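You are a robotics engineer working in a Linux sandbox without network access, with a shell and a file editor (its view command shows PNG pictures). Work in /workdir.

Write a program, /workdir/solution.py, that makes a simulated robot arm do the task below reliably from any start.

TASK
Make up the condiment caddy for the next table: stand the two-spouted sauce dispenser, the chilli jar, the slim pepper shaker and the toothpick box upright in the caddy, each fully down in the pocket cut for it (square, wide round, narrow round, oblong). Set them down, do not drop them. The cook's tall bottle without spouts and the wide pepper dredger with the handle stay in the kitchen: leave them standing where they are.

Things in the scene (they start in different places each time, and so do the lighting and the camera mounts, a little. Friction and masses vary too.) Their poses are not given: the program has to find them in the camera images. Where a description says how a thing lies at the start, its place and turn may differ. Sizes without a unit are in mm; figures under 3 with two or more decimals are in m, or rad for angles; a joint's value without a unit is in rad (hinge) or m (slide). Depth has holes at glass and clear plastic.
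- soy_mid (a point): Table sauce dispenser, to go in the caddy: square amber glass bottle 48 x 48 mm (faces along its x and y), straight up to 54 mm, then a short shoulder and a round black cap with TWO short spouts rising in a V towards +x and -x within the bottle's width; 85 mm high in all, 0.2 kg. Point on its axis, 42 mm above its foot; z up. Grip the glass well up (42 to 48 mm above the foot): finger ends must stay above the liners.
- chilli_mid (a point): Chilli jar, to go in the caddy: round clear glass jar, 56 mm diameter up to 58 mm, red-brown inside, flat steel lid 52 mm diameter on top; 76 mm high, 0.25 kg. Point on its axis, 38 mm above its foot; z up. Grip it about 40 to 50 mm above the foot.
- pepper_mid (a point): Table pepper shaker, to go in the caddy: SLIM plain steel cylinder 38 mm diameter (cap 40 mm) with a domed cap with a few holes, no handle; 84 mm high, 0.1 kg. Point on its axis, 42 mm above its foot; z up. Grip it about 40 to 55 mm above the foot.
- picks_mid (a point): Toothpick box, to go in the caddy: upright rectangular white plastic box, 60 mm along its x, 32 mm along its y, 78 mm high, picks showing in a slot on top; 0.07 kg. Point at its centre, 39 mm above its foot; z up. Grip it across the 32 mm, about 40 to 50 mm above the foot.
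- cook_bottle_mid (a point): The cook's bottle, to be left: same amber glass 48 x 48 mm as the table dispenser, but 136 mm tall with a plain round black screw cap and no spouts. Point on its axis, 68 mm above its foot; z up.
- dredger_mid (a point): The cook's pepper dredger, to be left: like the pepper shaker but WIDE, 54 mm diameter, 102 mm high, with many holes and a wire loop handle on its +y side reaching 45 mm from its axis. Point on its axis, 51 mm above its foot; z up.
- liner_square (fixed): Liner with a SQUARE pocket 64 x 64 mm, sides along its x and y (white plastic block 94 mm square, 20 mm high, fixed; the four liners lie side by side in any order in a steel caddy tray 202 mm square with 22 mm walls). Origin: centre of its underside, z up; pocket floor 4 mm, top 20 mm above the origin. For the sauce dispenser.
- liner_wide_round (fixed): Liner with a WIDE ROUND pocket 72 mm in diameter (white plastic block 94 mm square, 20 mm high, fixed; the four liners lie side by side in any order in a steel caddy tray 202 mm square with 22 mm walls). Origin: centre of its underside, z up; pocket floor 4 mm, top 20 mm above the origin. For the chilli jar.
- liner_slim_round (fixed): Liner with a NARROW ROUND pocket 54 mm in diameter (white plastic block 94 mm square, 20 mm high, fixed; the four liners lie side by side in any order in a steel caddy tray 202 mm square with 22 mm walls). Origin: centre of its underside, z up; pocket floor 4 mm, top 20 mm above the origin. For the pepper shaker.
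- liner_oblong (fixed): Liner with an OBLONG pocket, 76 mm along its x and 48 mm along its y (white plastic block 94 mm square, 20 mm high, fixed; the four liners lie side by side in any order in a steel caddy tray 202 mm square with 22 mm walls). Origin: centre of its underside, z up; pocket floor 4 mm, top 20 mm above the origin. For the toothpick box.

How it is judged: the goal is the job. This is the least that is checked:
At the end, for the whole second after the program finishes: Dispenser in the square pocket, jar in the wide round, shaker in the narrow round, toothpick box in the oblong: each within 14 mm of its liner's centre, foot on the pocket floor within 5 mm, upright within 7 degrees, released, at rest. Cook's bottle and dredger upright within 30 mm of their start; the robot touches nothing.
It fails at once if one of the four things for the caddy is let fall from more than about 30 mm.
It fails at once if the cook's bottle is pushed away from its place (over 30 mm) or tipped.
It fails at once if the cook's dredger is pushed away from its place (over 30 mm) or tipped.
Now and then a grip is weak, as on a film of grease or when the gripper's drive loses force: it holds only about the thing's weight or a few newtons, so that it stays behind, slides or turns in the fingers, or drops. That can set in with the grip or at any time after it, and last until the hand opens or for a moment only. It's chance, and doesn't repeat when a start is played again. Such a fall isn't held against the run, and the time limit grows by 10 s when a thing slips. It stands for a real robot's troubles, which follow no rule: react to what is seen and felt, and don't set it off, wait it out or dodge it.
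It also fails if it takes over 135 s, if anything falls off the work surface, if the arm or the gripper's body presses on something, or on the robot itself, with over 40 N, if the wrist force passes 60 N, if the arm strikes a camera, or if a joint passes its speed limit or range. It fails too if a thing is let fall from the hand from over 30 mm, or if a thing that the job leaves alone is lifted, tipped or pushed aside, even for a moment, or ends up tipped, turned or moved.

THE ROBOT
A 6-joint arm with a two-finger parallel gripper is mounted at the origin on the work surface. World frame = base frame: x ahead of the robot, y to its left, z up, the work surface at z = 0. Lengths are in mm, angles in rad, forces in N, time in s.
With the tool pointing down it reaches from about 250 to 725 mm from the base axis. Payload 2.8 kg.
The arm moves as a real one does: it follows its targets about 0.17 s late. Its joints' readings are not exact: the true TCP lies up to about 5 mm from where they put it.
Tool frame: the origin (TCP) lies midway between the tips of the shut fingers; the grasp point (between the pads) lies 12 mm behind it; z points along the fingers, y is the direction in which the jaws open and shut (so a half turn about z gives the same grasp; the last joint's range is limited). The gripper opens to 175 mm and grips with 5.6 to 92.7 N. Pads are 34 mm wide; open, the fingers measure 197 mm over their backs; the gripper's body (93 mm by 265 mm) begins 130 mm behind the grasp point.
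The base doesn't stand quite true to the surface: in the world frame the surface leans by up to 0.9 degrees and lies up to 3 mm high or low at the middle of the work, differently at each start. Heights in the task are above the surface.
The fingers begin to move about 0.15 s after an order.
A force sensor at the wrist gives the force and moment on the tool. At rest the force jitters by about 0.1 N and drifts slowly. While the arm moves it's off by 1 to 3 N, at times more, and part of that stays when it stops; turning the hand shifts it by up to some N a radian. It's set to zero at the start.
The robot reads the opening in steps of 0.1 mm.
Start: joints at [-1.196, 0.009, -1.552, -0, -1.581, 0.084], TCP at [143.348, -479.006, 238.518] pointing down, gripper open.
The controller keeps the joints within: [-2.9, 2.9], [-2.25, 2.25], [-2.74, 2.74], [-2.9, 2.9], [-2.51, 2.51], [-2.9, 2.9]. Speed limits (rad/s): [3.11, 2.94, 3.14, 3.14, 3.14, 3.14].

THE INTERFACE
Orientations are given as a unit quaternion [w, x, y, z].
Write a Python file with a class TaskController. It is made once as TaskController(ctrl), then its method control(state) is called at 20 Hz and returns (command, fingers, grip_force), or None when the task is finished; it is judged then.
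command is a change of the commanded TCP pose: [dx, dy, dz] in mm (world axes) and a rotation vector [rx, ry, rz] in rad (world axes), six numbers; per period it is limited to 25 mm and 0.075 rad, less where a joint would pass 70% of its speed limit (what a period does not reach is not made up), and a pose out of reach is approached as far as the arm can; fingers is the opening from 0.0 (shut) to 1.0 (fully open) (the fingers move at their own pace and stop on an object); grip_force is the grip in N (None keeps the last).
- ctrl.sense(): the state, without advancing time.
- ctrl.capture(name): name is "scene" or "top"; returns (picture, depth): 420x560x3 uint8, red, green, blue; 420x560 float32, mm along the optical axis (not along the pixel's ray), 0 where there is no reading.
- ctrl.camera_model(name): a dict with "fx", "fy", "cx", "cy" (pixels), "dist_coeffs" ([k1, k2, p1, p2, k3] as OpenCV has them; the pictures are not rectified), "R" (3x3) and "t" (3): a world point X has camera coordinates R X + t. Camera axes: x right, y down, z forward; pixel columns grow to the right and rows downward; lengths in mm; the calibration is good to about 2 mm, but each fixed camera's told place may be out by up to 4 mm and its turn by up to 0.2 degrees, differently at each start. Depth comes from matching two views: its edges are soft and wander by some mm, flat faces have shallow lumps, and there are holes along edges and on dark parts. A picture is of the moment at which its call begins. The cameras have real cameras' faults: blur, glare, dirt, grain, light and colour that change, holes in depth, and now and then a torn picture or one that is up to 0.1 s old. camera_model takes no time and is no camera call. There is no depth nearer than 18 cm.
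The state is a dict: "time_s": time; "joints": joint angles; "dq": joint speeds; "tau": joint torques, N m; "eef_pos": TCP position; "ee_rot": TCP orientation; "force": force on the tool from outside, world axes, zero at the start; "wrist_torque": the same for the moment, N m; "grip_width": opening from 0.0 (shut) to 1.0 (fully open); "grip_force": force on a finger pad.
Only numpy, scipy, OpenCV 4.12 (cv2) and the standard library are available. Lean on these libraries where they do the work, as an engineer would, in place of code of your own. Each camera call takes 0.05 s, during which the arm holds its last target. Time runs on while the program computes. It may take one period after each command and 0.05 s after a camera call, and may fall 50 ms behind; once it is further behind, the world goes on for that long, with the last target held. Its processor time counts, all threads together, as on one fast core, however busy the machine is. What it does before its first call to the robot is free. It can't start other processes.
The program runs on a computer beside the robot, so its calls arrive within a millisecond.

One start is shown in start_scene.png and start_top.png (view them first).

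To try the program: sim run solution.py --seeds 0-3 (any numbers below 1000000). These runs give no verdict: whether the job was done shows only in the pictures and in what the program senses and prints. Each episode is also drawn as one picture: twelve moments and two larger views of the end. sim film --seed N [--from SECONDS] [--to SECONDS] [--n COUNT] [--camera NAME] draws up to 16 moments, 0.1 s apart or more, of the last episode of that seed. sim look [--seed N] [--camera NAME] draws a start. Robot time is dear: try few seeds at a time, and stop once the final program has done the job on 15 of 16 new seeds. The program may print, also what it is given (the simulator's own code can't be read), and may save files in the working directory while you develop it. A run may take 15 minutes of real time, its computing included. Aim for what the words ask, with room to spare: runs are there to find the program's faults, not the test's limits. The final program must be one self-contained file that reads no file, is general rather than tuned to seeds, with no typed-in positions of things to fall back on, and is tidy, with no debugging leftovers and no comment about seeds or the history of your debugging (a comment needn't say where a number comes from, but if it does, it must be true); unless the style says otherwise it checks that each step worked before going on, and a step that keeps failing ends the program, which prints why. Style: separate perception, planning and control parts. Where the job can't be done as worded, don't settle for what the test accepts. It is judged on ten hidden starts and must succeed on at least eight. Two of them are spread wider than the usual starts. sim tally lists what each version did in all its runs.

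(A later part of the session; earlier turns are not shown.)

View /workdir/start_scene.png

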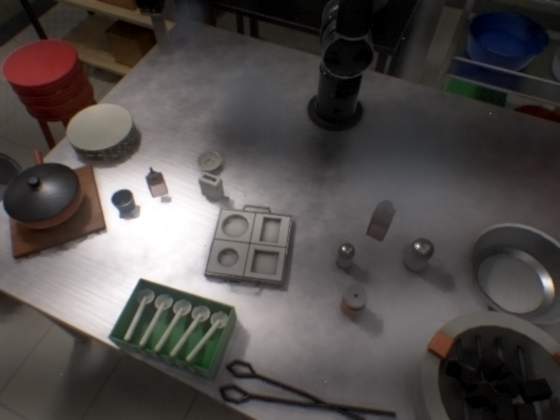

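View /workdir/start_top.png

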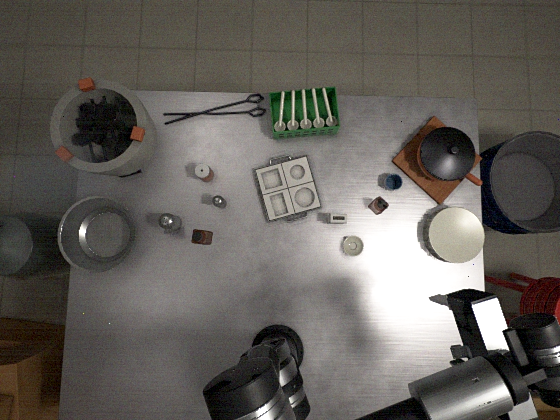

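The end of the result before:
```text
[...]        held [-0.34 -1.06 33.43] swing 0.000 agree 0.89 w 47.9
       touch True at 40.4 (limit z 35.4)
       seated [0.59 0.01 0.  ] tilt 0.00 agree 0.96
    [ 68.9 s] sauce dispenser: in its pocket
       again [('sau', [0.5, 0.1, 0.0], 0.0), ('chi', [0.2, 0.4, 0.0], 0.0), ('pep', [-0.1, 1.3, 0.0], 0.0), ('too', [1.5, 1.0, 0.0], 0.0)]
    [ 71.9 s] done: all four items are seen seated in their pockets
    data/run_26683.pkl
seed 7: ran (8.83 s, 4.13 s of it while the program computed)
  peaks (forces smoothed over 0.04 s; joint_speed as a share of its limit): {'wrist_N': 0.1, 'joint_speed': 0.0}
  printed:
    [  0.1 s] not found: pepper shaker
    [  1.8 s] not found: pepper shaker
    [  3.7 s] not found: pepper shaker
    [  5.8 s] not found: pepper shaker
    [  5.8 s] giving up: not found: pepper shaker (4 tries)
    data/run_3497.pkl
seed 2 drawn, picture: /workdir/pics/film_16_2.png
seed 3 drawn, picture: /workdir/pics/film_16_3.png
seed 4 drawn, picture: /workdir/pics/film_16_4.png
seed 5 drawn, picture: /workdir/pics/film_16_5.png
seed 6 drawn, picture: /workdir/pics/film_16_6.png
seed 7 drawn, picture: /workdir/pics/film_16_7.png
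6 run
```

```bash
cd /workdir; cat > t5.py <<'E'
from replay import *
o=S.linear_sum_assignment
def l(a): print(-a); return o(a)
S.linear_sum_assignment=l
fs=S.fit_standing
def g(p,k,xy,*a):
    r=fs(p,k,xy,*a); print(k.name,xy,r[:2,3],[round(S.agreement([q],S.Body(k.parts,r)),2) for q in p]); return r
S.fit_standing=g
try: load(sys.argv[1])
except Exception as e: print(e)
d=pickle.load(open(sys.argv[1],'rb')); rows=[]
class F:
    def camera_model(s,n): return d['models'][n]
for t,n,D,H,I in d['views'][:2]:
    Z=S.Camera(F(),n).points(D)[...,2]; zc=cv2.applyColorMap(np.clip((Z+10)*2,0,255).astype(np.uint8),cv2.COLORMAP_TURBO); zc[H]=0
    sl=np.s_[110:350,110:470] if n=='scene' else np.s_[90:330,100:460]
    rows.append(cv2.resize(np.hstack([I[sl][...,::-1],zc[sl]]),None,fx=2.7,fy=2.7))
cv2.imwrite('pics/b.png',np.vstack(rows))
E
python3 t5.py data/run_3497.pkl
```

View /workdir/pics/b.png

```text
sauce dispenser [ 363.7  -283.82] [ 362.78 -289.7 ] [np.float64(0.39), np.float64(0.36)]
chilli jar [ 363.7  -283.82] [ 369.95 -288.74] [np.float64(0.49), np.float64(0.43)]
pepper shaker [ 363.7  -283.82] [ 361.81 -285.2 ] [np.float64(0.53), np.float64(0.99)]
toothpick box [ 363.7  -283.82] [ 374.54 -285.92] [np.float64(0.33), np.float64(0.57)]
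dredger [ 363.7  -283.82] [ 372.06 -287.56] [np.float64(0.17), np.float64(0.26)]
sauce dispenser [415.64 253.41] [414.51 254.33] [np.float64(0.67), np.float64(0.51)]
chilli jar [415.64 253.41] [414.5  253.61] [np.float64(0.93), np.float64(0.9)]
pepper shaker [415.64 253.41] [411.72 255.  ] [np.float64(0.42), np.float64(0.49)]
toothpick box [415.64 253.41] [419.08 252.45] [np.float64(0.45), np.float64(0.54)]
cook's bottle [ 432.67 -253.07] [ 431.82 -253.26] [np.float64(0.88), np.float64(0.92)]
sauce dispenser [484.22 327.02] [482.19 329.17] [np.float64(0.06), np.float64(0.08)]
pepper shaker [484.22 327.02] [489.12 325.18] [np.float64(0.62), np.float64(0.35)]
dredger [484.22 327.02] [482.23 327.84] [np.float64(0.88), np.float64(0.87)]
sauce dispenser [ 533.46 -274.45] [ 529.45 -277.29] [np.float64(0.23), np.float64(0.3)]
chilli jar [ 533.46 -274.45] [ 531.95 -275.88] [np.float64(0.4), np.float64(0.48)]
pepper shaker [ 533.46 -274.45] [ 532.74 -274.55] [np.float64(0.77), np.float64(0.54)]
toothpick box [ 533.46 -274.45] [ 533.43 -275.02] [np.float64(0.97), np.float64(0.96)]
sauce dispenser [670.91 190.67] [671.53 190.96] [np.float64(0.95), np.float64(0.94)]
chilli jar [670.91 190.67] [670.95 190.62] [np.float64(0.52), np.float64(0.52)]
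pepper shaker [670.91 190.67] [672.8  190.21] [np.float64(0.34), np.float64(0.36)]
toothpick box [670.91 190.67] [675.58 191.93] [np.float64(0.36), np.float64(0.32)]
dredger [670.91 190.67] [677.61 191.66] [np.float64(0.1), np.float64(0.07)]
[[0.38 0.62 0.   0.06 0.25 0.95]
 [0.47 0.92 0.   0.   0.43 0.52]
 [0.68 0.44 0.   0.54 0.7  0.34]
 [0.42 0.47 0.   0.   0.97 0.35]
 [0.   0.   0.89 0.   0.   0.  ]
 [0.2  0.   0.   0.88 0.   0.09]]
not found: pepper shaker
```

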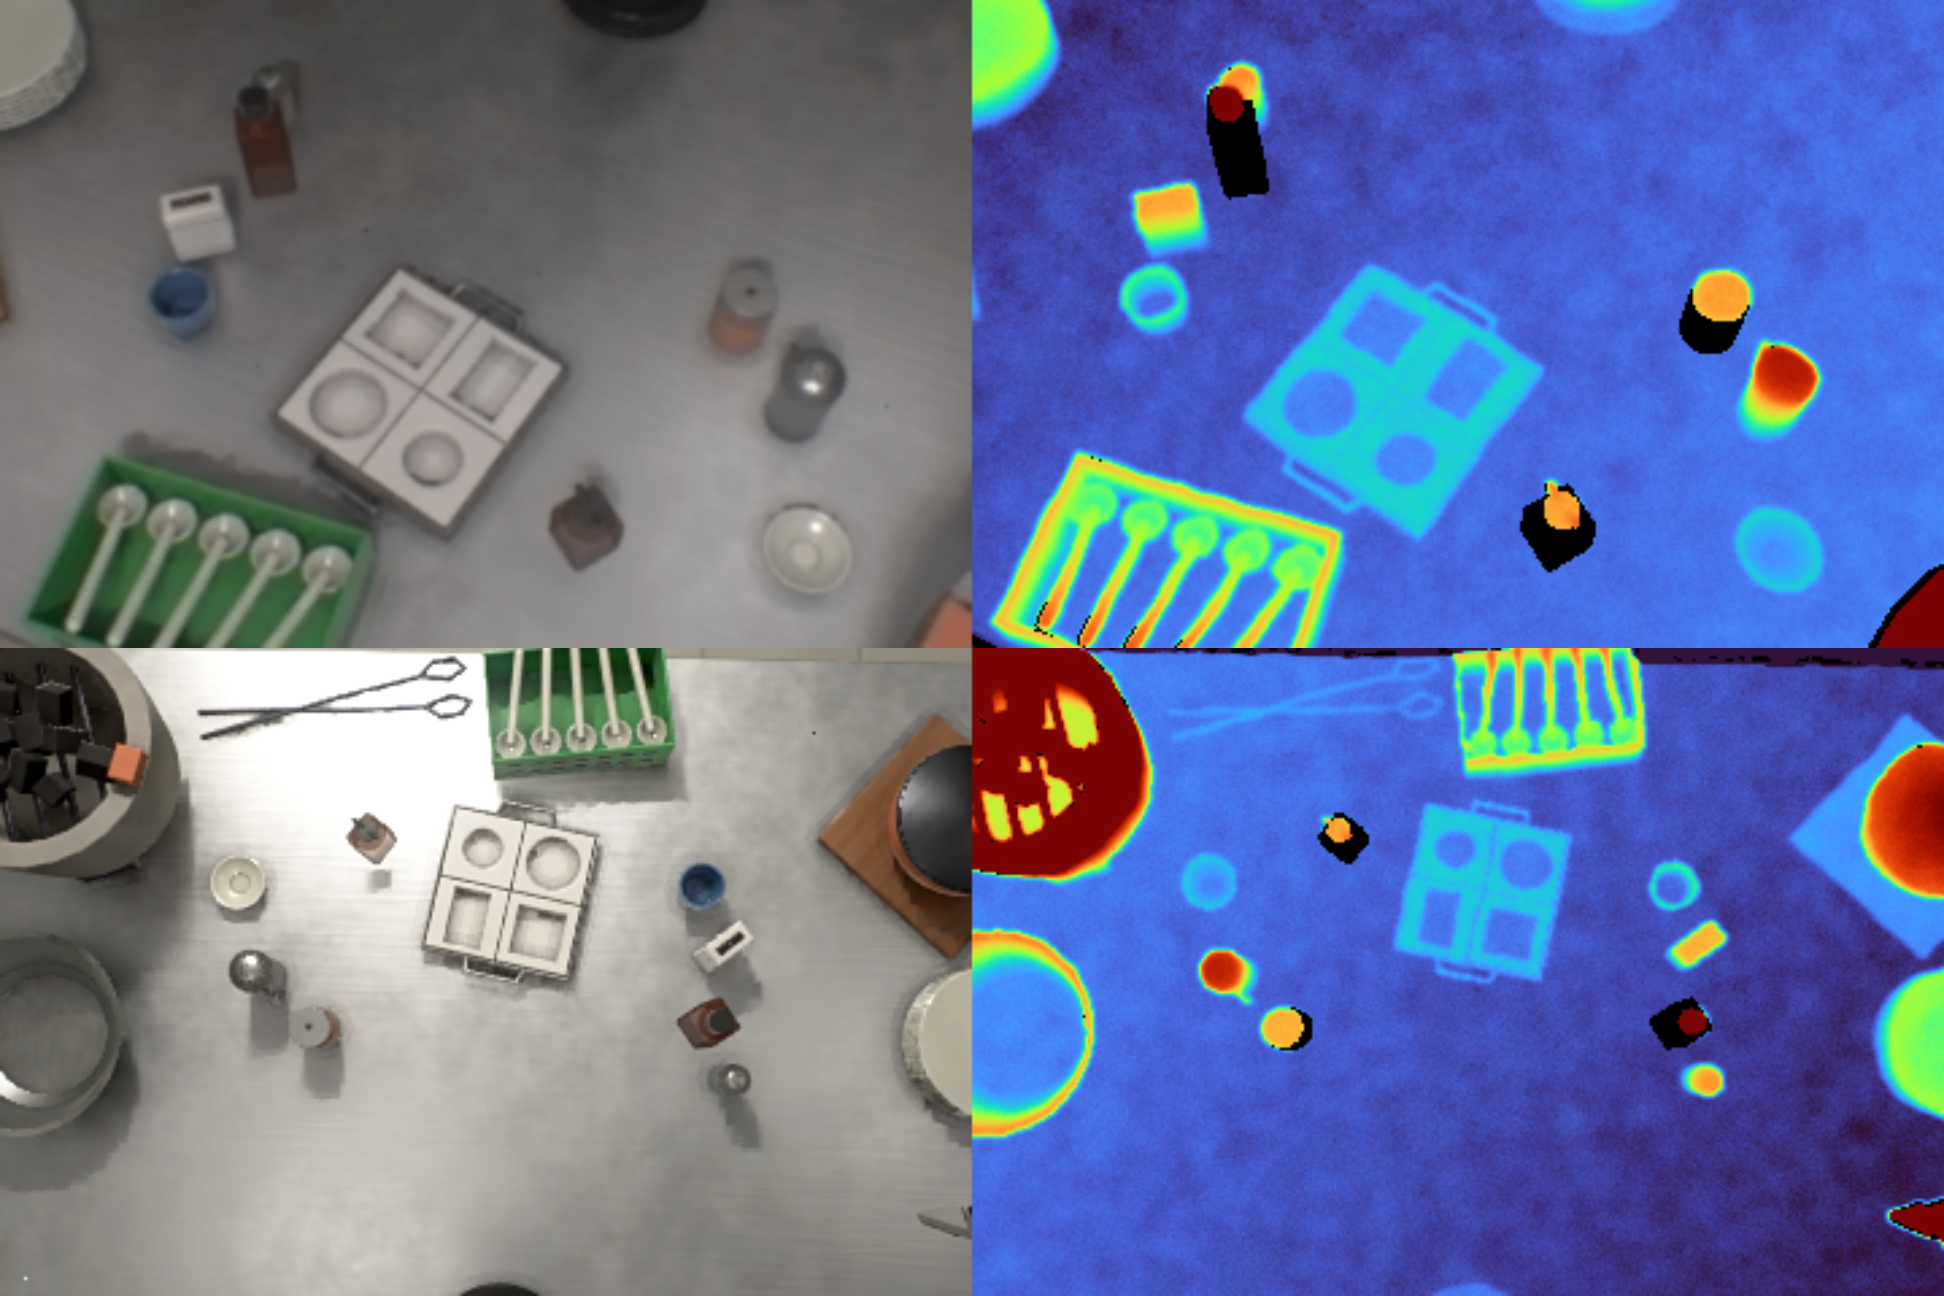

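```bash
cd /workdir; cat > kintail.py <<'E'
_Dev=TaskController
class TaskController(_Dev):
    def _run(s):
        a=s.arm
        for w in ([450,-100,260,0,0],[520,0,260,0,-.8],[450,0,260,1.2,-.8],[400,0,260,1.2,.8],[350,100,260,0,.6],[450,100,260,-1.3,.7],[450,0,260,-1.3,-1.1]):
            yield from a.move(np.array(w,float),300); yield from a.wait(.6); print(w,a.pose[:3,3],a.state['joints'],a.force)
E
cat solution.py devtail.py kintail.py > dev.py; sim run dev.py --seeds 7
cat > kin.py <<'E'
import pickle,numpy as np
from scipy.spatial.transform import Rotation as R
from scipy.optimize import least_squares
np.set_printoptions(precision=2,suppress=True,linewidth=200)
L=[l[0] for f in ('run_3497','run_15221') for l in pickle.load(open('data/%s.pkl'%f,'rb'))['log'][::4]]
Q=np.array([s['joints'] for s in L]); P=np.array([s['eef_pos'] for s in L]); O=R.from_quat([s['ee_rot'] for s in L],scalar_first=True)
import itertools
ax=np.eye(3)
for sg in itertools.product((1,-1),repeat=5):
    A=[ax[2],sg[0]*ax[1],sg[1]*ax[1],sg[2]*ax[2],sg[3]*ax[1],sg[4]*ax[2]]
    Rs=[R.identity(len(Q))]
    for i,a in enumerate(A): Rs.append(Rs[-1]*R.from_rotvec(Q[:,i:i+1]*a))
    E=Rs[-1].inv()*O; m=E.mean(); e=(E*m.inv()).magnitude().max()
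    if e<.05:
        print(sg,e,m.as_rotvec())
        cols=[(1,2),(1,1),(1,0),(2,2),(2,0),(3,2),(3,0),(4,1),(5,0),(5,2)]
        M=np.stack([Rs[i].as_matrix()[:,:,j] for i,j in cols],-1).reshape(-1,len(cols))
        c=np.linalg.lstsq(M,P.ravel(),rcond=None)[0]; print(list(zip(cols,c.round(1))),abs(M@c-P.ravel()).max())
E
python3 kin.py
```

```text
seed 7: ran (15.75 s, 0.05 s of it while the program computed)
  peaks (forces smoothed over 0.04 s; joint_speed as a share of its limit): {'wrist_N': 2.23, 'joint_speed': 0.69}
  printed:
    [450, -100, 260, 0, 0] [ 449.9  -100.49  260.38] [-0.13 -0.1  -1.62  0.   -1.63 -0.13] [-1.81  0.79 -0.11]
    [520, 0, 260, 0, -0.8] [520.01  -0.55 259.99] [ 0.18 -0.88 -2.4  -0.18 -0.83  0.25] [-2.54  0.63 -0.46]
    [450, 0, 260, 1.2, -0.8] [456.68  -1.54 256.11] [-0.61 -0.26 -1.93  0.78 -1.56 -1.7 ] [-2.82 -0.73 -0.51]
    [400, 0, 260, 1.2, 0.8] [406.71  -1.85 256.31] [ 0.61  0.19 -1.64 -0.55 -1.93 -0.55] [-2.49  0.1  -0.75]
    [350, 100, 260, 0, 0.6] [356.67  98.45 256.05] [ 0.31  0.33 -1.31  0.08 -2.13  0.4 ] [-0.77  0.75 -0.21]
    [450, 100, 260, -1.3, 0.7] [456.73  98.67 255.9 ] [-0.2   0.28 -1.37  0.61 -1.91  1.26] [ 0.31 -0.93 -0.43]
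    [450, 0, 260, -1.3, -1.1] [456.88  -1.71 256.24] [ 0.77  0.22 -1.81 -0.84 -1.83  2.34] [-0.16  0.33 -1.09]
    data/run_3497.pkl
seed 7 drawn, picture: /workdir/pics/film_17_7.png
1 run
(1, -1, 1, -1, 1) 6.02895797989323e-16 [ 0.   -0.    3.14]
[((1, 2), np.float64(289.0)), ((1, 1), np.float64(8.7)), ((1, 0), np.float64(-0.0)), ((2, 2), np.float64(351.4)), ((2, 0), np.float64(-0.0)), ((3, 2), np.float64(495.3)), ((3, 0), np.float64(0.0)), ((4, 1), np.float64(-50.4)), ((5, 0), np.float64(-0.0)), ((5, 2), np.float64(406.9))] 1.2505552149377763e-12
```

```bash
cd /workdir; python3 - <<'E'
s=open('solution.py').read()
def rep(a,b):
    global s
    assert s.count(a)==1,a
    s=s.replace(a,b)
def between(a,b,new):
    i=s.index(a); rep(s[i:s.index(b,i)],new)
rep('''def tool_pose(waypoint):''','''def with_height(waypoint, z):
    return np.r_[waypoint[:2], z, waypoint[3:]]


def tool_pose(waypoint):''')
rep("(cylinder(38.5, 0, 76), cylinder(28, 76, 83))","(cylinder(38.5, 0, 75), cylinder(32, 75, 80), cylinder(20, 80, 84))")
rep('"camera depth holes colour"','"camera depth holes pictures"')
rep('''        colours, depths = zip''','''        pictures, depths = zip''')
rep("count == 0, colours[-1])","count == 0, pictures)")
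rep('''        self.empty_depths = None    # each view's depth without the four items
''','''        self.empty_depth = None     # the top view's depth without the four items
        self.picks_toppled = False  # if so, its shape does not tell which end is up
''')
rep('''        self.empty_depths = [np.where(mask, view.camera.depth_at_height(0), view.depth)
                             for view, mask in zip(views, masks)]
''','''        self.empty_depth = np.where(masks[1], self.top.depth_at_height(0), views[1].depth)
''')
between("    def _find_things(","    def _item_pixels",'''    def _find_things(self, views):
        """Try every model on every small, tall blob and take the best assignment.

        The second pass draws the things found by the first, as they may hide each other.
        """
        heights = GRID.highest(solid_points(views, [view.holes for view in views]))
        tall = ndimage.binary_opening(ndimage.binary_closing(heights > 60))
        labels, count = ndimage.label(tall)
        spots = []
        for label in range(1, count + 1):
            xy, z = GRID.xy[labels == label], heights[labels == label]
            top = np.percentile(z, 85)
            if (len(z) >= 10 and np.ptp(xy, axis=0).max() < 110 and top < 160
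                    and within_reach(xy.mean(axis=0), 60)):
                spots.append((xy[z > top - 12].mean(axis=0), top))
        kinds = ITEMS + KITCHEN_THINGS
        found = {}
        for _ in range(2):
            poses, scores = {}, np.zeros((len(kinds), len(spots)))
            for j, (xy, top) in enumerate(spots):
                others = [Body(kind.parts, pose) for kind, pose in found.items()
                          if 30 < np.linalg.norm(pose[:2, 3] - xy) < 200]
                patches = [Patch(view, (*xy, 55), 75, [self.caddy.body()] + others) for view in views]
                for i, kind in enumerate(kinds):
                    if abs(top - kind.height) < 18:
                        poses[i, j] = fit_standing(patches, kind, xy)
                        scores[i, j] = agreement(patches, Body(kind.parts, poses[i, j]))
            found = {kinds[i]: poses[i, j] for i, j in zip(*linear_sum_assignment(-scores))
                     if scores[i, j] > self.GOOD_FIT}
        missing = [kind.name for kind in ITEMS if kind not in found]
        if missing:
            raise StepFailed("not found: " + ", ".join(missing))
        self.poses = found

''')
rep("body.pose if agreement(patches, body) > self.GOOD_FIT else None","body.pose if agreement(patches, body) > 0.6 else None")
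between("    def _refit(","    def _resting_poses",'''    def _patches(self, views, kind, centre, radius):
        return [Patch(view, centre, radius, self._context(kind)) for view in views]

    def _fit_resting(self, patches, kind, guesses):
        """Fit freely; an item that comes out about upright is then stood on its support."""
        pose = fit_free(patches, kind, guesses)
        level = min((0, POCKET_FLOOR, CADDY_TOP), key=lambda z: abs(z - pose[2, 3]))
        if self.caddy.over_pocket(kind, pose):
            level = max(level, POCKET_FLOOR)
        if tilt_of(pose) < self.TILT_NOISE and abs(level - pose[2, 3]) < 8:
            pose = fit_standing(patches, kind, pose[:2, 3], level)
        return Body(kind.parts, pose)

    def _still_there(self, views, kind):
        """Look for an item where it was last known to be, and update its pose if found."""
        patches = self._patches(views, kind, apply(self.poses[kind], (0, 0, kind.height / 2)), 75)
        body = self._fit_resting(patches, kind, [self.poses[kind]])
        if agreement(patches, body) < 0.8:
            return False
        self.poses[kind] = body.pose
        return True

    def confirm_seated(self, kind):
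        """Check with the scene camera that an item just set down is in its pocket."""
        if not (self._still_there([self.scene.look(5)], kind) and self.caddy.holds(kind, self.poses[kind])):
            raise StepFailed("it was not seen seated in its pocket")

    def find_items_again(self):
        """With the arm parked, find the four items wherever and however they now lie."""
        views = self._look()
        for kind in ITEMS:
            if kind in self.poses and not self._still_there(views, kind):
                del self.poses[kind]
        for kind in ITEMS:
            if kind not in self.poses:
                self.poses[kind] = self._search(views, kind)
        self.picks_toppled |= bool(tilt_of(self.poses[PICKS]) > 0.9)
        if self.picks_toppled and self._picks_reversed(views):
            self.poses[PICKS] = self.poses[PICKS] @ transform((0, 0, PICKS.height), 0, (np.pi, 0, 0))

    def _search(self, views, kind):
        best_score, best = self.GOOD_FIT, None
        for spot in self._new_blobs(views[1]):
            patches = self._patches(views, kind, spot, 85)
            body = min((self._fit_resting(patches, kind, guesses)
                        for guesses in self._resting_poses(kind, spot)),
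                       key=lambda fitted: robust_cost(misfit(patches, fitted)))
            if (score := agreement(patches, body)) > best_score:
                best_score, best = score, body.pose
        if best is None:
            raise StepFailed(f"the {kind.name} was not found again")
        return best

    def _picks_reversed(self, views):
        """Whether the dark slot, or its absence, shows the box's ends to be the other way round."""
        pose = self.poses[PICKS]

        def facing(view, end):
            sight = view.camera.pose[:3, 3] - pose[:3, 3]
            return (1 if end else -1) * pose[:3, 2] @ sight / np.linalg.norm(sight)

        view, end = max(product(views, (0, PICKS.height)), key=lambda pair: facing(*pair))
        if facing(view, end) < 0.2:
            return False
        across, along = np.mgrid[-12:12:13j, -12:12:7j]
        face = apply(pose, np.dstack([along, across, np.full_like(along, end)]))
        profile = np.median([view.camera.sample(picture, face).mean(axis=(1, 2))
                             for picture in view.pictures], axis=0)
        has_slot = profile[3:10].min() < 0.8 * min(profile[:6].max(), profile[7:].max())
        return has_slot != (end > 0)

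    def _new_blobs(self, top):
        """Middles of what the top view shows that is neither fixed nor a known item."""
        new = np.where(top.holes, self.empty_depth > 0, top.depth < self.empty_depth - 14)
        new &= ~self._item_pixels(top, [kind for kind in ITEMS if kind in self.poses])
        labels, count = ndimage.label(ndimage.binary_opening(new, iterations=2))
        points = self.top.points(np.where(top.holes, self.top.depth_at_height(35), top.depth))
        blobs = [points[labels == label] for label in range(1, count + 1)]
        spots = [blob.mean(axis=0) for blob in blobs if len(blob) > 50]
        return [spot for spot in spots if spot[2] < 130 and within_reach(spot, 100)]

''')
between("    def holds(","\n\n# =====",'''    def over_pocket(self, kind, pose, within=12):
        return np.linalg.norm(pose[:2, 3] - self.seat(kind)[:2, 3]) < within

    def holds(self, kind, pose):
        """Whether an item at this pose is fully down in its pocket."""
        return self.over_pocket(kind, pose) and pose[2, 3] < POCKET_FLOOR + 5 and tilt_of(pose) < 0.1
''')
between("Grasp = namedtuple","class Planner",'''# in_hand: the item's pose in the tool frame once gripped; stand: for a toppled item, the
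# waypoint at which it is set down again, else None.
Grasp = namedtuple("Grasp", "waypoint width opening clearance in_hand stand")

GRIP_HEIGHT = 46.0      # of the grasp point above an item's foot
HOLD_HEIGHT = GRIP_HEIGHT - GRASP_POINT
CARRY_HEIGHT = 60.0     # of a carried item's foot: low, yet a dropped one falls clear of the pads
TILTING_HEIGHT = 170.0  # of the TCP while the hand is tilted to stand an item up
WRIST = box(130, 150, -470, -290)

# Each joint's offset from the one before and its axis, fitted to the arm's own readings.
LINKS = (((0, 0, 0), (0, 0, 1)), ((0, 8.7, 289), (0, 1, 0)), ((0, 0, 351.4), (0, -1, 0)),
         ((0, 0, 495.3), (0, 0, 1)), ((0, -50.4, 0), (0, -1, 0)), ((0, 0, 406.9), (0, 0, 1)))
# Inside the joints' ranges, and away from singular and self-touching postures.
JOINTS_LOW = np.array([-2.0, -2.0, -2.55, -2.6, -2.05, -2.7])
JOINTS_HIGH = np.array([2.0, 2.0, -0.4, 2.6, -0.4, 2.7])


def solve_joints(joints, target):
    """The joint angles near the given ones that put the tool at target, or None."""
    for _ in range(15):
        pose, axes, origins = np.eye(4), [], []
        for (offset, axis), angle in zip(LINKS, joints):
            pose = pose @ transform(offset, rotvec=np.multiply(axis, angle))
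            axes.append(pose[:3, :3] @ axis)
            origins.append(pose[:3, 3])
        turn = target[:3, :3] @ (pose @ transform(yaw=np.pi))[:3, :3].T
        error = np.r_[target[:3, 3] - pose[:3, 3], cv2.Rodrigues(turn)[0].ravel()]
        jacobian = np.c_[np.cross(axes, pose[:3, 3] - origins), axes].T
        change = np.linalg.lstsq(jacobian, error, rcond=None)[0]
        joints = joints + change * min(1, 0.4 / (abs(change).max() + 1e-9))
        if abs(change).max() < 0.01:
            return joints
    return None


def arm_can_follow(waypoints):
    """Whether the arm can go through close-set waypoints, the first one pointing down."""
    base = heading(waypoints[0])
    joints = np.array([base, 0, -np.pi / 2, 0, -np.pi / 2, base - waypoints[0][3]])
    for waypoint in waypoints:
        joints = solve_joints(joints, tool_pose(waypoint))
        if joints is None or (joints < JOINTS_LOW).any() or (joints > JOINTS_HIGH).any():
            return False
    return True


''')
between("    @staticmethod\n    def _obstacle_points","    def placing_yaw",'''    @staticmethod
    def _obstacle_points(heights, xy, radius):
        """Points on the tops and sides of what stands within a radius."""
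        near = (heights > 8) & (np.linalg.norm(GRID.xy - xy[:2], axis=-1) < radius)
        edge = near & (heights > ndimage.minimum_filter(heights, 3) + 20)
        sides = [np.c_[GRID.xy[edge], heights[edge] - drop][heights[edge] > drop]
                 for drop in range(25, 200, 25)]
        return np.concatenate([np.c_[GRID.xy[near], heights[near]]] + sides)

    @staticmethod
    def _clearance(points, waypoint, opening):
        """Least distance, up to 30 mm, from the hand and wrist to the obstacles."""
        local = apply(np.linalg.inv(tool_pose(waypoint)), points)
        local = local[(abs(local[:, 0]) < 100) & (abs(local[:, 1]) < 165) & (local[:, 2] < 30)]
        least = 30.0
        for part in hand_parts(opening) + [WRIST]:
            gap = (abs(local - (part.x, part.y, (part.top + part.bottom) / 2))
                   - (part.half_x, part.half_y, (part.top - part.bottom) / 2))
            least = np.linalg.norm(np.maximum(gap, 0), axis=1).min(initial=least)
        return least

    def facing_camera(self, xy):
        """The hand's yaw that shows the scene camera what is between the fingers."""
        return heading(self.world.scene.pose[:2, 3] - xy[:2])

    @staticmethod
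    def _jaw_placings(kind, pose):
        """Yields the hand's yaw, the width gripped, and the item's turn about its own axis."""
        if not kind.period:
            for yaw in heading(pose[:, 2]) + np.arange(0, 2 * np.pi, np.pi / 12):
                yield yaw, kind.grips[0][1], 0.0
            return
        for (turn, width), half in product(kind.grips, (0, np.pi)):
            normal = (pose @ transform(yaw=turn + half))[:3, 1]
            if abs(normal[2]) < 0.5:
                yield heading(normal) - np.pi / 2, width, -(turn + half)

    def grasp(self, kind):
        """The roomiest grasp on an item, or None.

        The hand tilts with an item that leans a little.  A toppled one is taken with the
        hand tilted part of the way, so that tilting the other way stands it up.
        """
        pose, heights = self.world.poses[kind], self.heights(kind)
        points = self._obstacle_points(heights, pose[:2, 3], 200 if tilt_of(pose) < 0.01 else 480)
        centre = apply(pose, (0, 0, GRIP_HEIGHT))
        options = []
        for yaw, width, spin in self._jaw_placings(kind, pose):
            yaw = nearest_turn(yaw, 2 * np.pi, heading(centre))
            forward, sideways, up = pose[:3, 2] @ transform(yaw=yaw)[:3, :3]
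            lean = np.arctan2(forward, up)
            if abs(sideways) > (0.35 if up > 0.8 else 0.15) or abs(yaw - heading(centre)) > 2.6:
                continue
            gripped = (transform(centre, yaw) @ transform(yaw=spin, rotvec=(0, lean, 0))
                       @ transform((0, 0, -GRIP_HEIGHT)))
            toppled = abs(lean) > 0.6
            pitches = np.sign(lean) * np.array([0.8, 0.55, 0.3]) if toppled else [lean]
            for pitch, gap, lift in product(pitches, (26, 16), (0, 8) if toppled else (0,)):
                waypoint = np.r_[apply(tool_pose((*centre, yaw, pitch)), (0, 0, GRASP_POINT)), yaw, pitch]
                waypoint[2] = max(waypoint[2] + lift, 5 + PAD_WIDTH / 2 * abs(np.sin(pitch)))
                clearance = self._clearance(points, waypoint, width + gap)
                score = (min(clearance, 22) + 0.6 * gap - 0.5 * lift - 40 * abs(sideways)
                         - 15 * (width > kind.grips[0][1]) + 10 * abs(pitch) * toppled
                         - 1.5 * abs(yaw - self.facing_camera(self.world.caddy.pose[:, 3])))
                in_hand = np.linalg.inv(tool_pose(waypoint)) @ gripped
                if clearance >= 3:
                    options.append((score, lean, Grasp(waypoint, width, width + gap, clearance, in_hand, None)))
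        for _, lean, grasp in sorted(options, key=lambda option: -option[0]):
            if abs(lean) < 0.01:
                return grasp
            above = with_height(grasp.waypoint, TILTING_HEIGHT)
            legs = [np.r_[above[:4], 0], above, grasp.waypoint, above]
            if not self._can_follow(legs, points, grasp.opening):
                continue
            if abs(lean) <= 0.6:
                return grasp
            stand = self._standing_place(grasp, lean, heights, legs)
            if stand is not None:
                return grasp._replace(stand=stand)
        return None

    def _can_follow(self, legs, points, opening):
        waypoints = np.concatenate([np.linspace(a, b, 5) for a, b in zip(legs, legs[1:])])
        return (arm_can_follow(waypoints)
                and all(self._clearance(points, waypoint, opening) >= 3 for waypoint in waypoints))

    def _standing_place(self, grasp, lean, heights, legs):
        """Where to set a toppled item down; one on its head is first laid on its side."""
        turn = lean if abs(lean) < 2.2 else lean - np.sign(lean) * np.pi / 2
        pitch = grasp.waypoint[4] - turn
        height = -(tool_pose((0, 0, 0, 0, pitch)) @ grasp.in_hand)[2, 3] if turn == lean else 20.0
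        points = self._obstacle_points(heights, grasp.waypoint, 1000)
        for xy in self.free_spots(heights, grasp.waypoint, 90, 10)[:20]:
            yaws = heading(xy) + np.pi * np.array([0.5, -0.5, 0.25, -0.25, 0.75, -0.75])
            for yaw in sorted(yaws, key=lambda option: abs(option - grasp.waypoint[3]))[:3]:
                stand = np.r_[xy, height, yaw, pitch]
                above = with_height(stand, TILTING_HEIGHT)
                if (self._clearance(points, stand, grasp.opening) > 15
                        and self._can_follow(legs + [above, stand, above, np.r_[above[:4], 0]],
                                             points, grasp.opening)):
                    return stand
        return None

    def free_spots(self, heights, near, room, stride):
        """Bare places in the arm's and the cameras' easy range, the nearest first."""
        cells = np.s_[::stride, ::stride]
        xy = GRID.xy[cells]
        spots = xy[(self._distance_to(heights > 8)[cells] > room) & within_reach(xy, -60)
                   & (xy[..., 0] > 0.8 * abs(xy[..., 1]))]
        return spots[np.argsort(np.linalg.norm(spots - near[:2], axis=1))]

    def safe_place(self, kind, xy):
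        """The nearest place where an item that is badly held can be set down."""
        heights = self.heights(kind)
        if (self.world.caddy.over_pocket(kind, transform((*xy[:2], 0)), 6)
                or self._distance_to(heights > 8)[GRID.index(xy)] > kind.radius + 3):
            return xy[:2]
        return next(iter(self.free_spots(heights, xy, 65, 2)), xy[:2])

    def next_item(self, kinds):
        """Clear strays off the caddy, let crowded items wait, fill the far pockets first."""
        world = self.world
        grasps = {kind: grasp for kind in kinds if (grasp := self.grasp(kind))}
        if not grasps:
            raise GiveUp("no room to grip the " + " or the ".join(kind.name for kind in kinds))

        def urgency(kind):
            on_caddy = abs(apply(np.linalg.inv(world.caddy.pose), grasps[kind].waypoint[:3])[:2]).max()
            distance = np.linalg.norm(world.caddy.seat(kind)[:3, 3] - world.scene.pose[:3, 3])
            return on_caddy < CADDY_SIZE / 2, min(grasps[kind].clearance, 12), distance

        kind = max(grasps, key=urgency)
        return kind, grasps[kind]

''')
rep("body_height = foot + GRIP_HEIGHT - GRASP_POINT + FINGER_LENGTH","body_height = foot + HOLD_HEIGHT + FINGER_LENGTH")
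rep("def _search(room, start, goal)","def _find_path(room, start, goal)")
rep("self._search(room,","self._find_path(room,")
rep('''        seconds = max(np.linalg.norm(change[:3]) / speed, np.linalg.norm(change[3:]) / self.TURN_RATE)
''','''        swing = abs(change[4]) + abs(change[3]) * np.sin(max(abs(start[4]), abs(goal[4])))
        seconds = max(np.linalg.norm(change[:3]) / speed, abs(change[3]) / self.TURN_RATE,
                      swing / self.SWING_RATE)
''')
rep("    GRIP_FORCE, BUMP_FORCE, TURN_RATE = 35.0, 14.0, 1.25\n","    GRIP_FORCE, BUMP_FORCE = 35.0, 14.0\n    TURN_RATE, SWING_RATE = 1.25, 0.75      # rad/s, about the tool's axis and of that axis\n")
rep("self.move(np.r_[self.waypoint[:2], z, self.waypoint[3:]], speed)","self.move(with_height(self.waypoint, z), speed)")
rep("self._step(np.r_[self.waypoint[:2], self.pose[2, 3] + 0.3, self.waypoint[3:]])","self._step(with_height(self.waypoint, self.pose[2, 3] + 0.3))")
rep('''        if abs(self.opening - width) > 5:
            raise StepFailed(f"the jaws closed to {self.opening:.0f} mm, not {width:.0f} mm")
        self.held_width = self.opening
''','''        closed = self.opening
        if abs(closed - width) > 5:
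            yield from self.release(max(closed, width) + 14)
            raise StepFailed(f"the jaws closed to {closed:.0f} mm, not {width:.0f} mm")
        self.held_width = closed
''')
rep('''    @property
    def force(self):''','''    @property
    def holding(self):
        return self.fingers == 0 and self.opening > 8

    @property
    def force(self):''')
s=s[:s.index("    def _fill_caddy")]+'''    def _fill_caddy(self):
        setbacks = dict.fromkeys(ITEMS, 0)
        while waiting := self._unseated():
            kind, grasp = self.planner.next_item(waiting)
            try:
                yield from self._pick(grasp)
                if grasp.stand is None:
                    yield from self._put_in_pocket(kind, grasp)
                    self._report(f"{kind.name}: in its pocket")
                    if not self._unseated():
                        yield from self._insist(self._park_and_look)
                    continue
                reason = "it had toppled"
                yield from self._stand_up(kind, grasp)
            except StepFailed as failure:
                reason = failure
                yield from self._insist(lambda: self._let_go(kind, grasp))
            self._report(f"{kind.name}: {reason}")
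            yield from self._insist(self._park_and_look)
            setbacks[kind] += 1
            if setbacks[kind] > self.TRIES and kind in self._unseated():
                raise GiveUp(f"the {kind.name} keeps failing, last because {reason}")

    def _unseated(self):
        return [kind for kind in ITEMS if not self.world.caddy.holds(kind, self.world.poses[kind])]

    def _travel(self, goal, opening=None):
        """Take the empty hand up, across and down to a waypoint; it crosses pointing down."""
        arm = self.arm
        height = self.planner.travel_height(arm.waypoint, goal)
        if max(abs(arm.waypoint[4]), abs(goal[4])) > 0.01:
            height = max(height, TILTING_HEIGHT)
        if arm.waypoint[2] < height:
            yield from arm.move_height(height, self.FAST / 2)
        if abs(arm.waypoint[4]) > 0.01:
            yield from arm.move(np.r_[arm.waypoint[:4], 0], self.FAST)
        if opening is not None:
            arm.fingers = opening
        yield from arm.move(np.r_[goal[:2], max(height, goal[2]), goal[3], 0], self.FAST)
        if abs(goal[4]) > 0.01:
            yield from arm.move(np.r_[arm.waypoint[:4], goal[4]], self.FAST)
        yield from arm.settle()
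        if goal[2] < height:
            yield from arm.move(goal, self.NEAR)
            yield from arm.settle()

    def _pick(self, grasp):
        yield from self._travel(grasp.waypoint, grasp.opening)
        yield from self.arm.grip(grasp.width)

    def _put_in_pocket(self, kind, grasp):
        arm = self.arm
        seat = self.world.caddy.seat(kind)[:, 3]
        facing = self.planner.facing_camera(seat)
        yaw = np.clip(self.planner.placing_yaw(kind, grasp), facing - 0.7, facing + 0.7)
        yield from self._carry(kind, grasp, seat, yaw)
        yield from self._insert(kind, grasp)
        yield from arm.release(grasp.width + 14)
        yield from arm.move_height(135, self.NEAR)
        yield from arm.move(np.r_[arm.waypoint[:2], 150, facing, 0], self.NEAR)
        self.world.confirm_seated(kind)

    def _carry(self, kind, grasp, xy, yaw, sag=0.0):
        """Lift the held item and bring it over a place; sag allows for its hanging low."""
        arm = self.arm
        foot, corners = self.planner.carry_route(kind, arm.waypoint, xy, grasp.width)
        height = foot + HOLD_HEIGHT + sag
        yield from arm.move_height(height, self.NEAR)
        yield from arm.wait(0.2)
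        lengths = np.cumsum(np.linalg.norm(np.diff([arm.waypoint[:2], *corners], axis=0), axis=1)) + 1e-6
        yaws = arm.waypoint[3] + lengths / lengths[-1] * (yaw - arm.waypoint[3])
        for corner, corner_yaw in zip(corners, yaws):
            yield from arm.move(np.r_[corner, height, corner_yaw, 0], self.CARRY)
        if foot > CARRY_HEIGHT:
            yield from arm.settle()
            yield from arm.move_height(CARRY_HEIGHT + HOLD_HEIGHT + sag, self.NEAR)

    def _insert(self, kind, grasp):
        """See how the item sits in the hand, line it up, and lower it to the pocket's floor."""
        arm, seat = self.arm, self.world.caddy.seat(kind)
        lookout = arm.waypoint.copy()
        for _ in range(self.TRIES):
            yield from arm.settle()
            tool = arm.pose
            seen = self.world.held_pose(kind, tool @ grasp.in_hand, tool, arm.opening)
            if seen is None:
                self._report(f"{kind.name}: not seen in the hand")
                continue
            goal = self.planner.seating_waypoint(kind, grasp, np.linalg.inv(tool) @ seen)
            rim = goal[2] + CADDY_TOP - POCKET_FLOOR
            yield from arm.move(with_height(goal, max(arm.waypoint[2], rim + 15)), self.NEAR)
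            yield from arm.move_height(rim + 8, self.NEAR * 0.7)
            yield from arm.settle()
            if not (yield from arm.lower_until_touch(goal[2] + 8, 18, 3.0)):
                yield from arm.lower_until_touch(goal[2] - 7, 8, 1.5)
            if arm.pose[2, 3] < goal[2] + 8:
                self.world.poses[kind] = seat
                return
            self._report(f"{kind.name}: stopped {arm.pose[2, 3] - goal[2]:.0f} mm above the floor")
            yield from arm.move_height(lookout[2], self.NEAR)
            yield from arm.move(lookout, self.NEAR)
        raise StepFailed("it would not go into its pocket")

    def _stand_up(self, kind, grasp):
        """Turn a toppled item in the air and set it down on bare table."""
        arm = self.arm
        yield from arm.move_height(TILTING_HEIGHT, self.NEAR)
        yield from arm.move(with_height(grasp.stand, TILTING_HEIGHT), self.CARRY)
        yield from arm.settle()
        yield from arm.move_height(grasp.stand[2] + 18, self.NEAR)
        yield from arm.settle()
        yield from arm.lower_until_touch(grasp.stand[2] - 8, 14, 2.5)
        self.world.poses[kind] = arm.pose @ grasp.in_hand
        yield from arm.release(grasp.opening)

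    def _let_go(self, kind, grasp):
        """After a failure: stop, and set down in a safe place whatever is still held."""
        arm = self.arm
        arm.held_width = None
        yield from arm.halt()
        yield from arm.wait(0.4)
        if not arm.holding:
            return
        place = self.planner.safe_place(kind, arm.waypoint)
        if np.linalg.norm(place - arm.waypoint[:2]) > 1:
            arm.held_width = arm.opening
            yield from self._carry(kind, grasp, place, arm.waypoint[3], sag=30)
            yield from arm.settle()
            arm.held_width = None
        yield from arm.lower_until_touch(HOLD_HEIGHT - 4, 22, 3.0)
        yield from arm.release(grasp.width + 16)
'''
between("    def placing_yaw","    def travel_height",'''    def placing_yaw(self, kind, grasp):
        """The hand's yaw that squares a held item with its pocket and best faces the camera."""
        seat = self.world.caddy.seat(kind)
        wanted = self.facing_camera(seat[:, 3])
        if not kind.period:
            return wanted
        item_yaw = heading((tool_pose(np.zeros(5)) @ grasp.in_hand)[:, 0])
        return nearest_turn(heading(seat[:, 0]) - item_yaw, kind.period, wanted)

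    def seating_waypoint(self, kind, grasp, held):
        """The waypoint at which an item, held at this pose in the tool frame, stands in its pocket."""
        waypoint = np.r_[0, 0, 0, self.placing_yaw(kind, grasp), -np.arctan2(held[0, 2], -held[2, 2])]
        waypoint[:3] = self.world.caddy.seat(kind)[:3, 3] - (tool_pose(waypoint) @ held)[:3, 3]
        return waypoint

''')
rep('''        yield from self._travel(np.r_[middle, 75, self.planner.facing_camera(middle), 0])
        yield from arm.settle()
''','''        yield from self._travel(np.r_[middle, 75, self.planner.facing_camera(middle), 0])
''')
rep('''        yield from self._travel(self.parking)
        yield from self.arm.settle()
''','''        yield from self._travel(self.parking)
''')
rep("FAST, CARRY, NEAR = 420.0, 170.0, 130.0","FAST, CARRY, NEAR = 380.0, 170.0, 120.0")
open('solution.py','w').write(s)
s=open('devtail.py').read()
rep("r.colour)","r.pictures[-2:])")
s+='''
_wrap(Planner,'next_item',lambda s,a,r:print('   next',r[0].name,r[1].waypoint,'clear %.0f open %d'%(r[1].clearance,r[1].opening),r[1].stand if r[1].stand is not None else ''))
_wrap(Planner,'carry_route',lambda s,a,r:r[0]>60 and print('   route',r[0],len(r[1])))
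_wrap(Perception,'_picks_reversed',lambda s,a,r:print('   reversed',r))
'''
open('devtail.py','w').write(s)
E
sed -i 's/D,H,I),d\[/D,H,I if isinstance(I,tuple) else (I,)),d[/' replay.py
OMP_NUM_THREADS=1 python3 off.py | grep -E "again|data|Error|^ ?\["| cut -c1-150
cat > t6.py <<'E'
from replay import *
import time
# planning for synthetic toppled poses, and the slot check on standing boxes
rng=np.random.default_rng(0)
for f in ('data/run_15221.pkl','data/run_26683.pkl'):
    d,w,V=load(f); p=S.Planner(w); print('reversed',w._picks_reversed([V[0][1],V[1][1]]),w._picks_reversed([V[0][1]]))
    for i in range(16):
        k=S.ITEMS[i%4]; old=w.poses[k]; H=p.heights(k); sp=p.free_spots(H,old[:2,3],55,2)[:1500]; xy=sp[rng.integers(len(sp))]
        a=rng.uniform(-3.14,3.14); w.poses[k]=S.transform((*xy,k.grips[0][1]/2),a)@S.transform(rotvec=(0,np.pi/2,0),yaw=np.pi/2)@S.transform((0,0,-40))
        t=time.process_time(); g=p.grasp(k); print(k.name,xy,'%.1f'%a,'t %.2f'%(time.process_time()-t),g and (g.waypoint,round(g.clearance),g.stand)); w.poses[k]=old
E
OMP_NUM_THREADS=1 python3 t6.py
```

```text
[[0.   0.61 0.   0.07 0.32 0.94 0.29 0.15 0.11 0.1  0.12]
 [0.   0.95 0.16 0.   0.34 0.52 0.4  0.2  0.15 0.14 0.16]
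 [0.   0.44 0.   0.5  0.94 0.31 0.56 0.4  0.29 0.26 0.29]
 [0.   0.47 0.54 0.   0.65 0.31 0.95 0.36 0.27 0.3  0.26]
 [0.89 0.   0.   0.   0.   0.   0.   0.   0.   0.   0.  ]
 [0.   0.   0.   0.89 0.39 0.   0.   0.   0.   0.   0.  ]]
[[0.   0.61 0.   0.07 0.32 0.94 0.29 0.15 0.11 0.1  0.12]
 [0.   0.95 0.16 0.   0.35 0.52 0.4  0.2  0.15 0.14 0.16]
 [0.   0.44 0.   0.5  0.95 0.31 0.56 0.4  0.29 0.26 0.29]
 [0.   0.47 0.54 0.   0.68 0.31 0.95 0.36 0.27 0.3  0.26]
 [0.9  0.   0.   0.   0.   0.   0.   0.   0.   0.   0.  ]
 [0.   0.   0.   0.89 0.4  0.   0.   0.   0.   0.   0.  ]]
data/g00.pkl t 3.870069989 [ 527.21 -121.32] {'pepper shaker': (np.float64(48.5), np.float64(48.5)), 'chilli jar': (np.float64(48.5), np.float64(-48.5
again 0.35577460100000025 [(array([-0.03,  0.  ,  0.  ]), np.float64(0.0)), (array([-0.2 ,  0.02,  0.  ]), np.float64(0.0)), (array([0.21, 0.07, 0.  ]
[[0.28 0.33 0.   0.   0.94 0.65 0.   0.15 0.11 0.12]
 [0.46 0.33 0.   0.15 0.56 0.96 0.   0.18 0.15 0.16]
 [0.71 0.93 0.   0.   0.31 0.41 0.   0.41 0.27 0.29]
 [0.94 0.45 0.   0.51 0.31 0.48 0.   0.37 0.35 0.36]
 [0.   0.   0.   0.   0.   0.   0.9  0.   0.   0.  ]
 [0.   0.   0.93 0.   0.   0.   0.   0.   0.   0.  ]]
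[[0.28 0.33 0.   0.   0.94 0.65 0.   0.15 0.11 0.12]
 [0.46 0.34 0.   0.15 0.56 0.95 0.   0.18 0.15 0.16]
 [0.71 0.94 0.   0.   0.31 0.41 0.   0.41 0.27 0.29]
 [0.94 0.47 0.   0.51 0.31 0.48 0.   0.37 0.35 0.36]
 [0.   0.   0.   0.   0.   0.   0.9  0.   0.   0.  ]
 [0.   0.   0.93 0.   0.   0.   0.   0.   0.   0.  ]]
data/g01.pkl t 3.0703660050000003 [494.53 -11.78] {'pepper shaker': (np.float64(48.5), np.float64(48.5)), 'sauce dispenser': (np.float64(48.5), np.flo
again 0.3375161219999985 [(array([0.1 , 0.08, 0.  ]), np.float64(0.0)), (array([-0.07, -0.01,  0.  ]), np.float64(0.0)), (array([-0.16, -0.05,  0.  ])
[[0.64 0.   0.26 0.   0.95 0.   0.36 0.14 0.09]
 [0.98 0.   0.42 0.14 0.54 0.   0.39 0.19 0.15]
 [0.41 0.   0.69 0.   0.29 0.   0.94 0.42 0.25]
 [0.47 0.   0.96 0.55 0.32 0.   0.49 0.37 0.29]
 [0.   0.88 0.   0.   0.   0.   0.   0.   0.  ]
 [0.   0.   0.   0.   0.   0.96 0.   0.   0.  ]]
[[0.64 0.   0.26 0.   0.95 0.   0.36 0.14 0.09]
 [0.98 0.   0.42 0.14 0.54 0.   0.39 0.19 0.15]
 [0.41 0.   0.69 0.   0.29 0.   0.94 0.42 0.25]
 [0.47 0.   0.96 0.55 0.32 0.   0.49 0.37 0.29]
 [0.   0.88 0.   0.   0.   0.   0.   0.   0.  ]
 [0.   0.   0.   0.   0.   0.96 0.   0.   0.  ]]
data/g02.pkl t 2.851399628000001 [526.99 101.07] {'toothpick box': (np.float64(48.5), np.float64(48.5)), 'chilli jar': (np.float64(48.5), np.float64(-
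again 0.26232005099999967 [(array([-0.05, -0.01,  0.  ]), np.float64(0.0)), (array([ 0.06, -0.  ,  0.  ]), np.float64(0.0)), (array([0.04, 0.3 , 0.  ]
[[0.   0.96 0.   0.09 0.   0.28 0.33 0.   0.64 0.13 0.11]
 [0.14 0.52 0.16 0.   0.14 0.43 0.36 0.   0.98 0.18 0.15]
 [0.   0.32 0.   0.52 0.   0.71 0.98 0.   0.42 0.36 0.27]
 [0.41 0.32 0.56 0.   0.54 0.94 0.47 0.   0.48 0.37 0.32]
 [0.   0.   0.   0.   0.   0.   0.   0.91 0.   0.   0.  ]
 [0.   0.   0.   0.9  0.   0.   0.31 0.   0.   0.   0.  ]]
[[0.   0.96 0.   0.09 0.   0.28 0.33 0.   0.64 0.13 0.11]
 [0.14 0.52 0.16 0.   0.14 0.43 0.36 0.   0.98 0.18 0.15]
 [0.   0.32 0.   0.52 0.   0.71 0.98 0.   0.42 0.36 0.27]
 [0.41 0.32 0.56 0.   0.54 0.94 0.47 0.   0.48 0.37 0.32]
 [0.   0.   0.   0.   0.   0.   0.   0.91 0.   0.   0.  ]
 [0.   0.   0.   0.9  0.   0.   0.31 0.   0.   0.   0.  ]]
data/g03.pkl t 3.213814994 [591.67 -11.54] {'chilli jar': (np.float64(48.5), np.float64(48.5)), 'sauce dispenser': (np.float64(48.5), np.float64(-48.5
again 0.3518892579999999 [(array([-0.02, -0.01,  0.  ]), np.float64(0.0)), (array([-0.09,  0.  ,  0.  ]), np.float64(0.0)), (array([0.24, 0.08, 0.  ])
reversed False False
sauce dispenser [328. -50.] -1.4 t 0.08 (array([327.67, -47.41,  16.84,   1.7 ,  -0.8 ]), 30, array([320.  , -50.  ,  37.39,   1.42,   0.77]))
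chilli jar [344. -58.] -2.9 t 0.08 None
pepper shaker [ 528. -258.] 2.0 t 0.10 (array([ 529.01, -260.41,   16.84,    1.97,    0.8 ]), 30, array([ 520.  , -250.  ,   37.39,    1.12,   -0.77]))
toothpick box [ 368. -370.] 2.6 t 0.11 (array([ 368.23, -370.14,   13.62,   -0.55,   -0.55]), 30, array([ 320.  , -370.  ,   39.73,    0.71,    1.02]))
sauce dispenser [280. 158.] 1.4 t 0.09 (array([279.66, 155.41,  16.84,   1.44,   0.8 ]), 30, array([280.  , 150.  ,  37.39,   2.06,  -0.77]))
chilli jar [392. 390.] 0.3 t 0.18 (array([394.36, 390.66,  16.54,   0.27,   0.3 ]), 30, array([280.  , 310.  ,  42.45,   1.62,  -1.27]))
pepper shaker [ 264. -322.] 2.0 t 0.09 (array([ 263.02, -319.75,    9.88,   -1.16,   -0.3 ]), 30, array([ 280.  , -330.  ,   42.45,   -2.44,    1.27]))
toothpick box [392. 134.] -3.1 t 0.13 (array([389.55, 133.95,   9.88,   0.02,  -0.3 ]), 28, array([320.  , 150.  ,  42.45,  -1.13,   1.27]))
sauce dispenser [288. 326.] -2.9 t 0.14 (array([285.6 , 325.48,  12.54,   0.21,  -0.3 ]), 30, array([280.  , 190.  ,  42.45,  -0.97,   1.27]))
chilli jar [ 432. -162.] 1.4 t 0.09 (array([ 431.67, -164.59,   19.64,    1.44,    0.8 ]), 18, array([ 360.  , -170.  ,   37.39,    1.13,   -0.77]))
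pepper shaker [384.  78.] 2.3 t 0.09 (array([385.7 ,  76.02,  16.84,  -0.86,  -0.8 ]), 22, array([400.  ,  70.  ,  37.39,  -0.61,   0.77]))
toothpick box [ 344. -266.] 0.3 t 0.08 (array([ 343.74, -266.07,   13.62,    0.26,    0.55]), 30, array([ 360.  , -250.  ,   39.73,    0.18,   -1.02]))
sauce dispenser [384. 190.] -0.5 t 0.65 (array([386.17, 188.85,  12.54,   2.66,  -0.3 ]), 21, array([360.  , 190.  ,  42.45,   2.06,   1.27]))
chilli jar [344.  54.] -3.0 t 0.07 None
pepper shaker [ 480. -266.] 1.1 t 0.09 (array([ 478.75, -268.29,   16.84,    1.07,    0.8 ]), 30, array([ 480.  , -250.  ,   37.39,    1.09,   -0.77]))
toothpick box [ 352. -434.] 0.9 t 0.08 (array([ 350.43, -436.08,   16.84,    0.92,    0.8 ]), 30, array([ 320.  , -370.  ,   37.39,    0.71,   -0.77]))
reversed False False
sauce dispenser [288. 318.] -0.7 t 0.55 (array([287.8 , 318.18,  13.77,  -0.73,   0.55]), 19, array([280.  , 310.  ,  39.73,  -0.73,  -1.02]))
chilli jar [320.  22.] 3.1 t 0.07 None
pepper shaker [ 248. -210.] 1.2 t 0.08 (array([ 246.97, -212.4 ,   16.84,    1.17,    0.8 ]), 30, array([ 240.  , -210.  ,   37.39,    0.85,   -0.77]))
toothpick box [352.  38.] 0.9 t 0.10 (array([350.47,  35.89,  16.84,   0.94,   0.8 ]), 30, array([360.  ,  30.  ,  37.39,   0.87,  -0.77]))
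sauce dispenser [ 472. -130.] -0.7 t 0.09 (array([ 471.79, -129.83,   13.77,   -0.7 ,    0.55]), 24, array([ 480.  , -130.  ,   39.73,   -1.05,   -1.02]))
chilli jar [392. -58.] -2.3 t 0.31 (array([390.38, -59.84,  16.54,   0.85,  -0.3 ]), 26, array([ 480.  , -130.  ,   42.45,    1.31,    1.27]))
pepper shaker [ 304. -258.] 0.2 t 0.10 (array([ 306.42, -257.61,    9.88,    0.16,    0.3 ]), 15, array([ 280.  , -250.  ,   42.45,    0.84,   -1.27]))
toothpick box [408. -90.] -1.2 t 0.86 (array([408.91, -92.28,   9.88,   1.95,  -0.3 ]), 17, array([ 480.  , -130.  ,   42.45,    2.09,    1.27]))
sauce dispenser [320. 134.] 2.4 t 0.08 (array([322.  , 132.33,  16.84,  -0.7 ,  -0.8 ]), 30, array([320.  , 150.  ,  37.39,  -0.35,   0.77]))
chilli jar [328. 126.] 2.7 t 0.13 (array([325.76, 126.99,  16.54,  -0.42,  -0.3 ]), 30, array([320.  , 150.  ,  42.45,  -1.92,   1.27]))
pepper shaker [352. -98.] 0.4 t 0.08 (array([349.65, -99.13,  16.84,   0.45,   0.8 ]), 30, array([360.  , -90.  ,  37.39,   0.54,  -0.77]))
toothpick box [ 552. -234.] -1.1 t 0.03 None
sauce dispenser [352. -66.] -1.0 t 0.09 (array([351.86, -65.77,  13.77,  -1.02,   0.55]), 30, array([360.  , -50.  ,  39.73,  -1.71,  -1.02]))
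chilli jar [416.  14.] -0.7 t 0.10 (array([413.97,  15.64,  19.64,  -0.68,   0.8 ]), 5, array([360.  ,  30.  ,  37.39,  -1.49,  -0.77]))
pepper shaker [ 488. -138.] -1.7 t 0.08 (array([ 487.65, -140.43,   15.54,    1.43,   -0.3 ]), 7, array([ 480.  , -130.  ,   42.45,    1.31,    1.27]))
toothpick box [384. -34.] 0.8 t 0.08 (array([382.13, -35.82,  16.84,   0.77,   0.8 ]), 30, array([360.  , -50.  ,  37.39,   0.65,  -0.77]))
```

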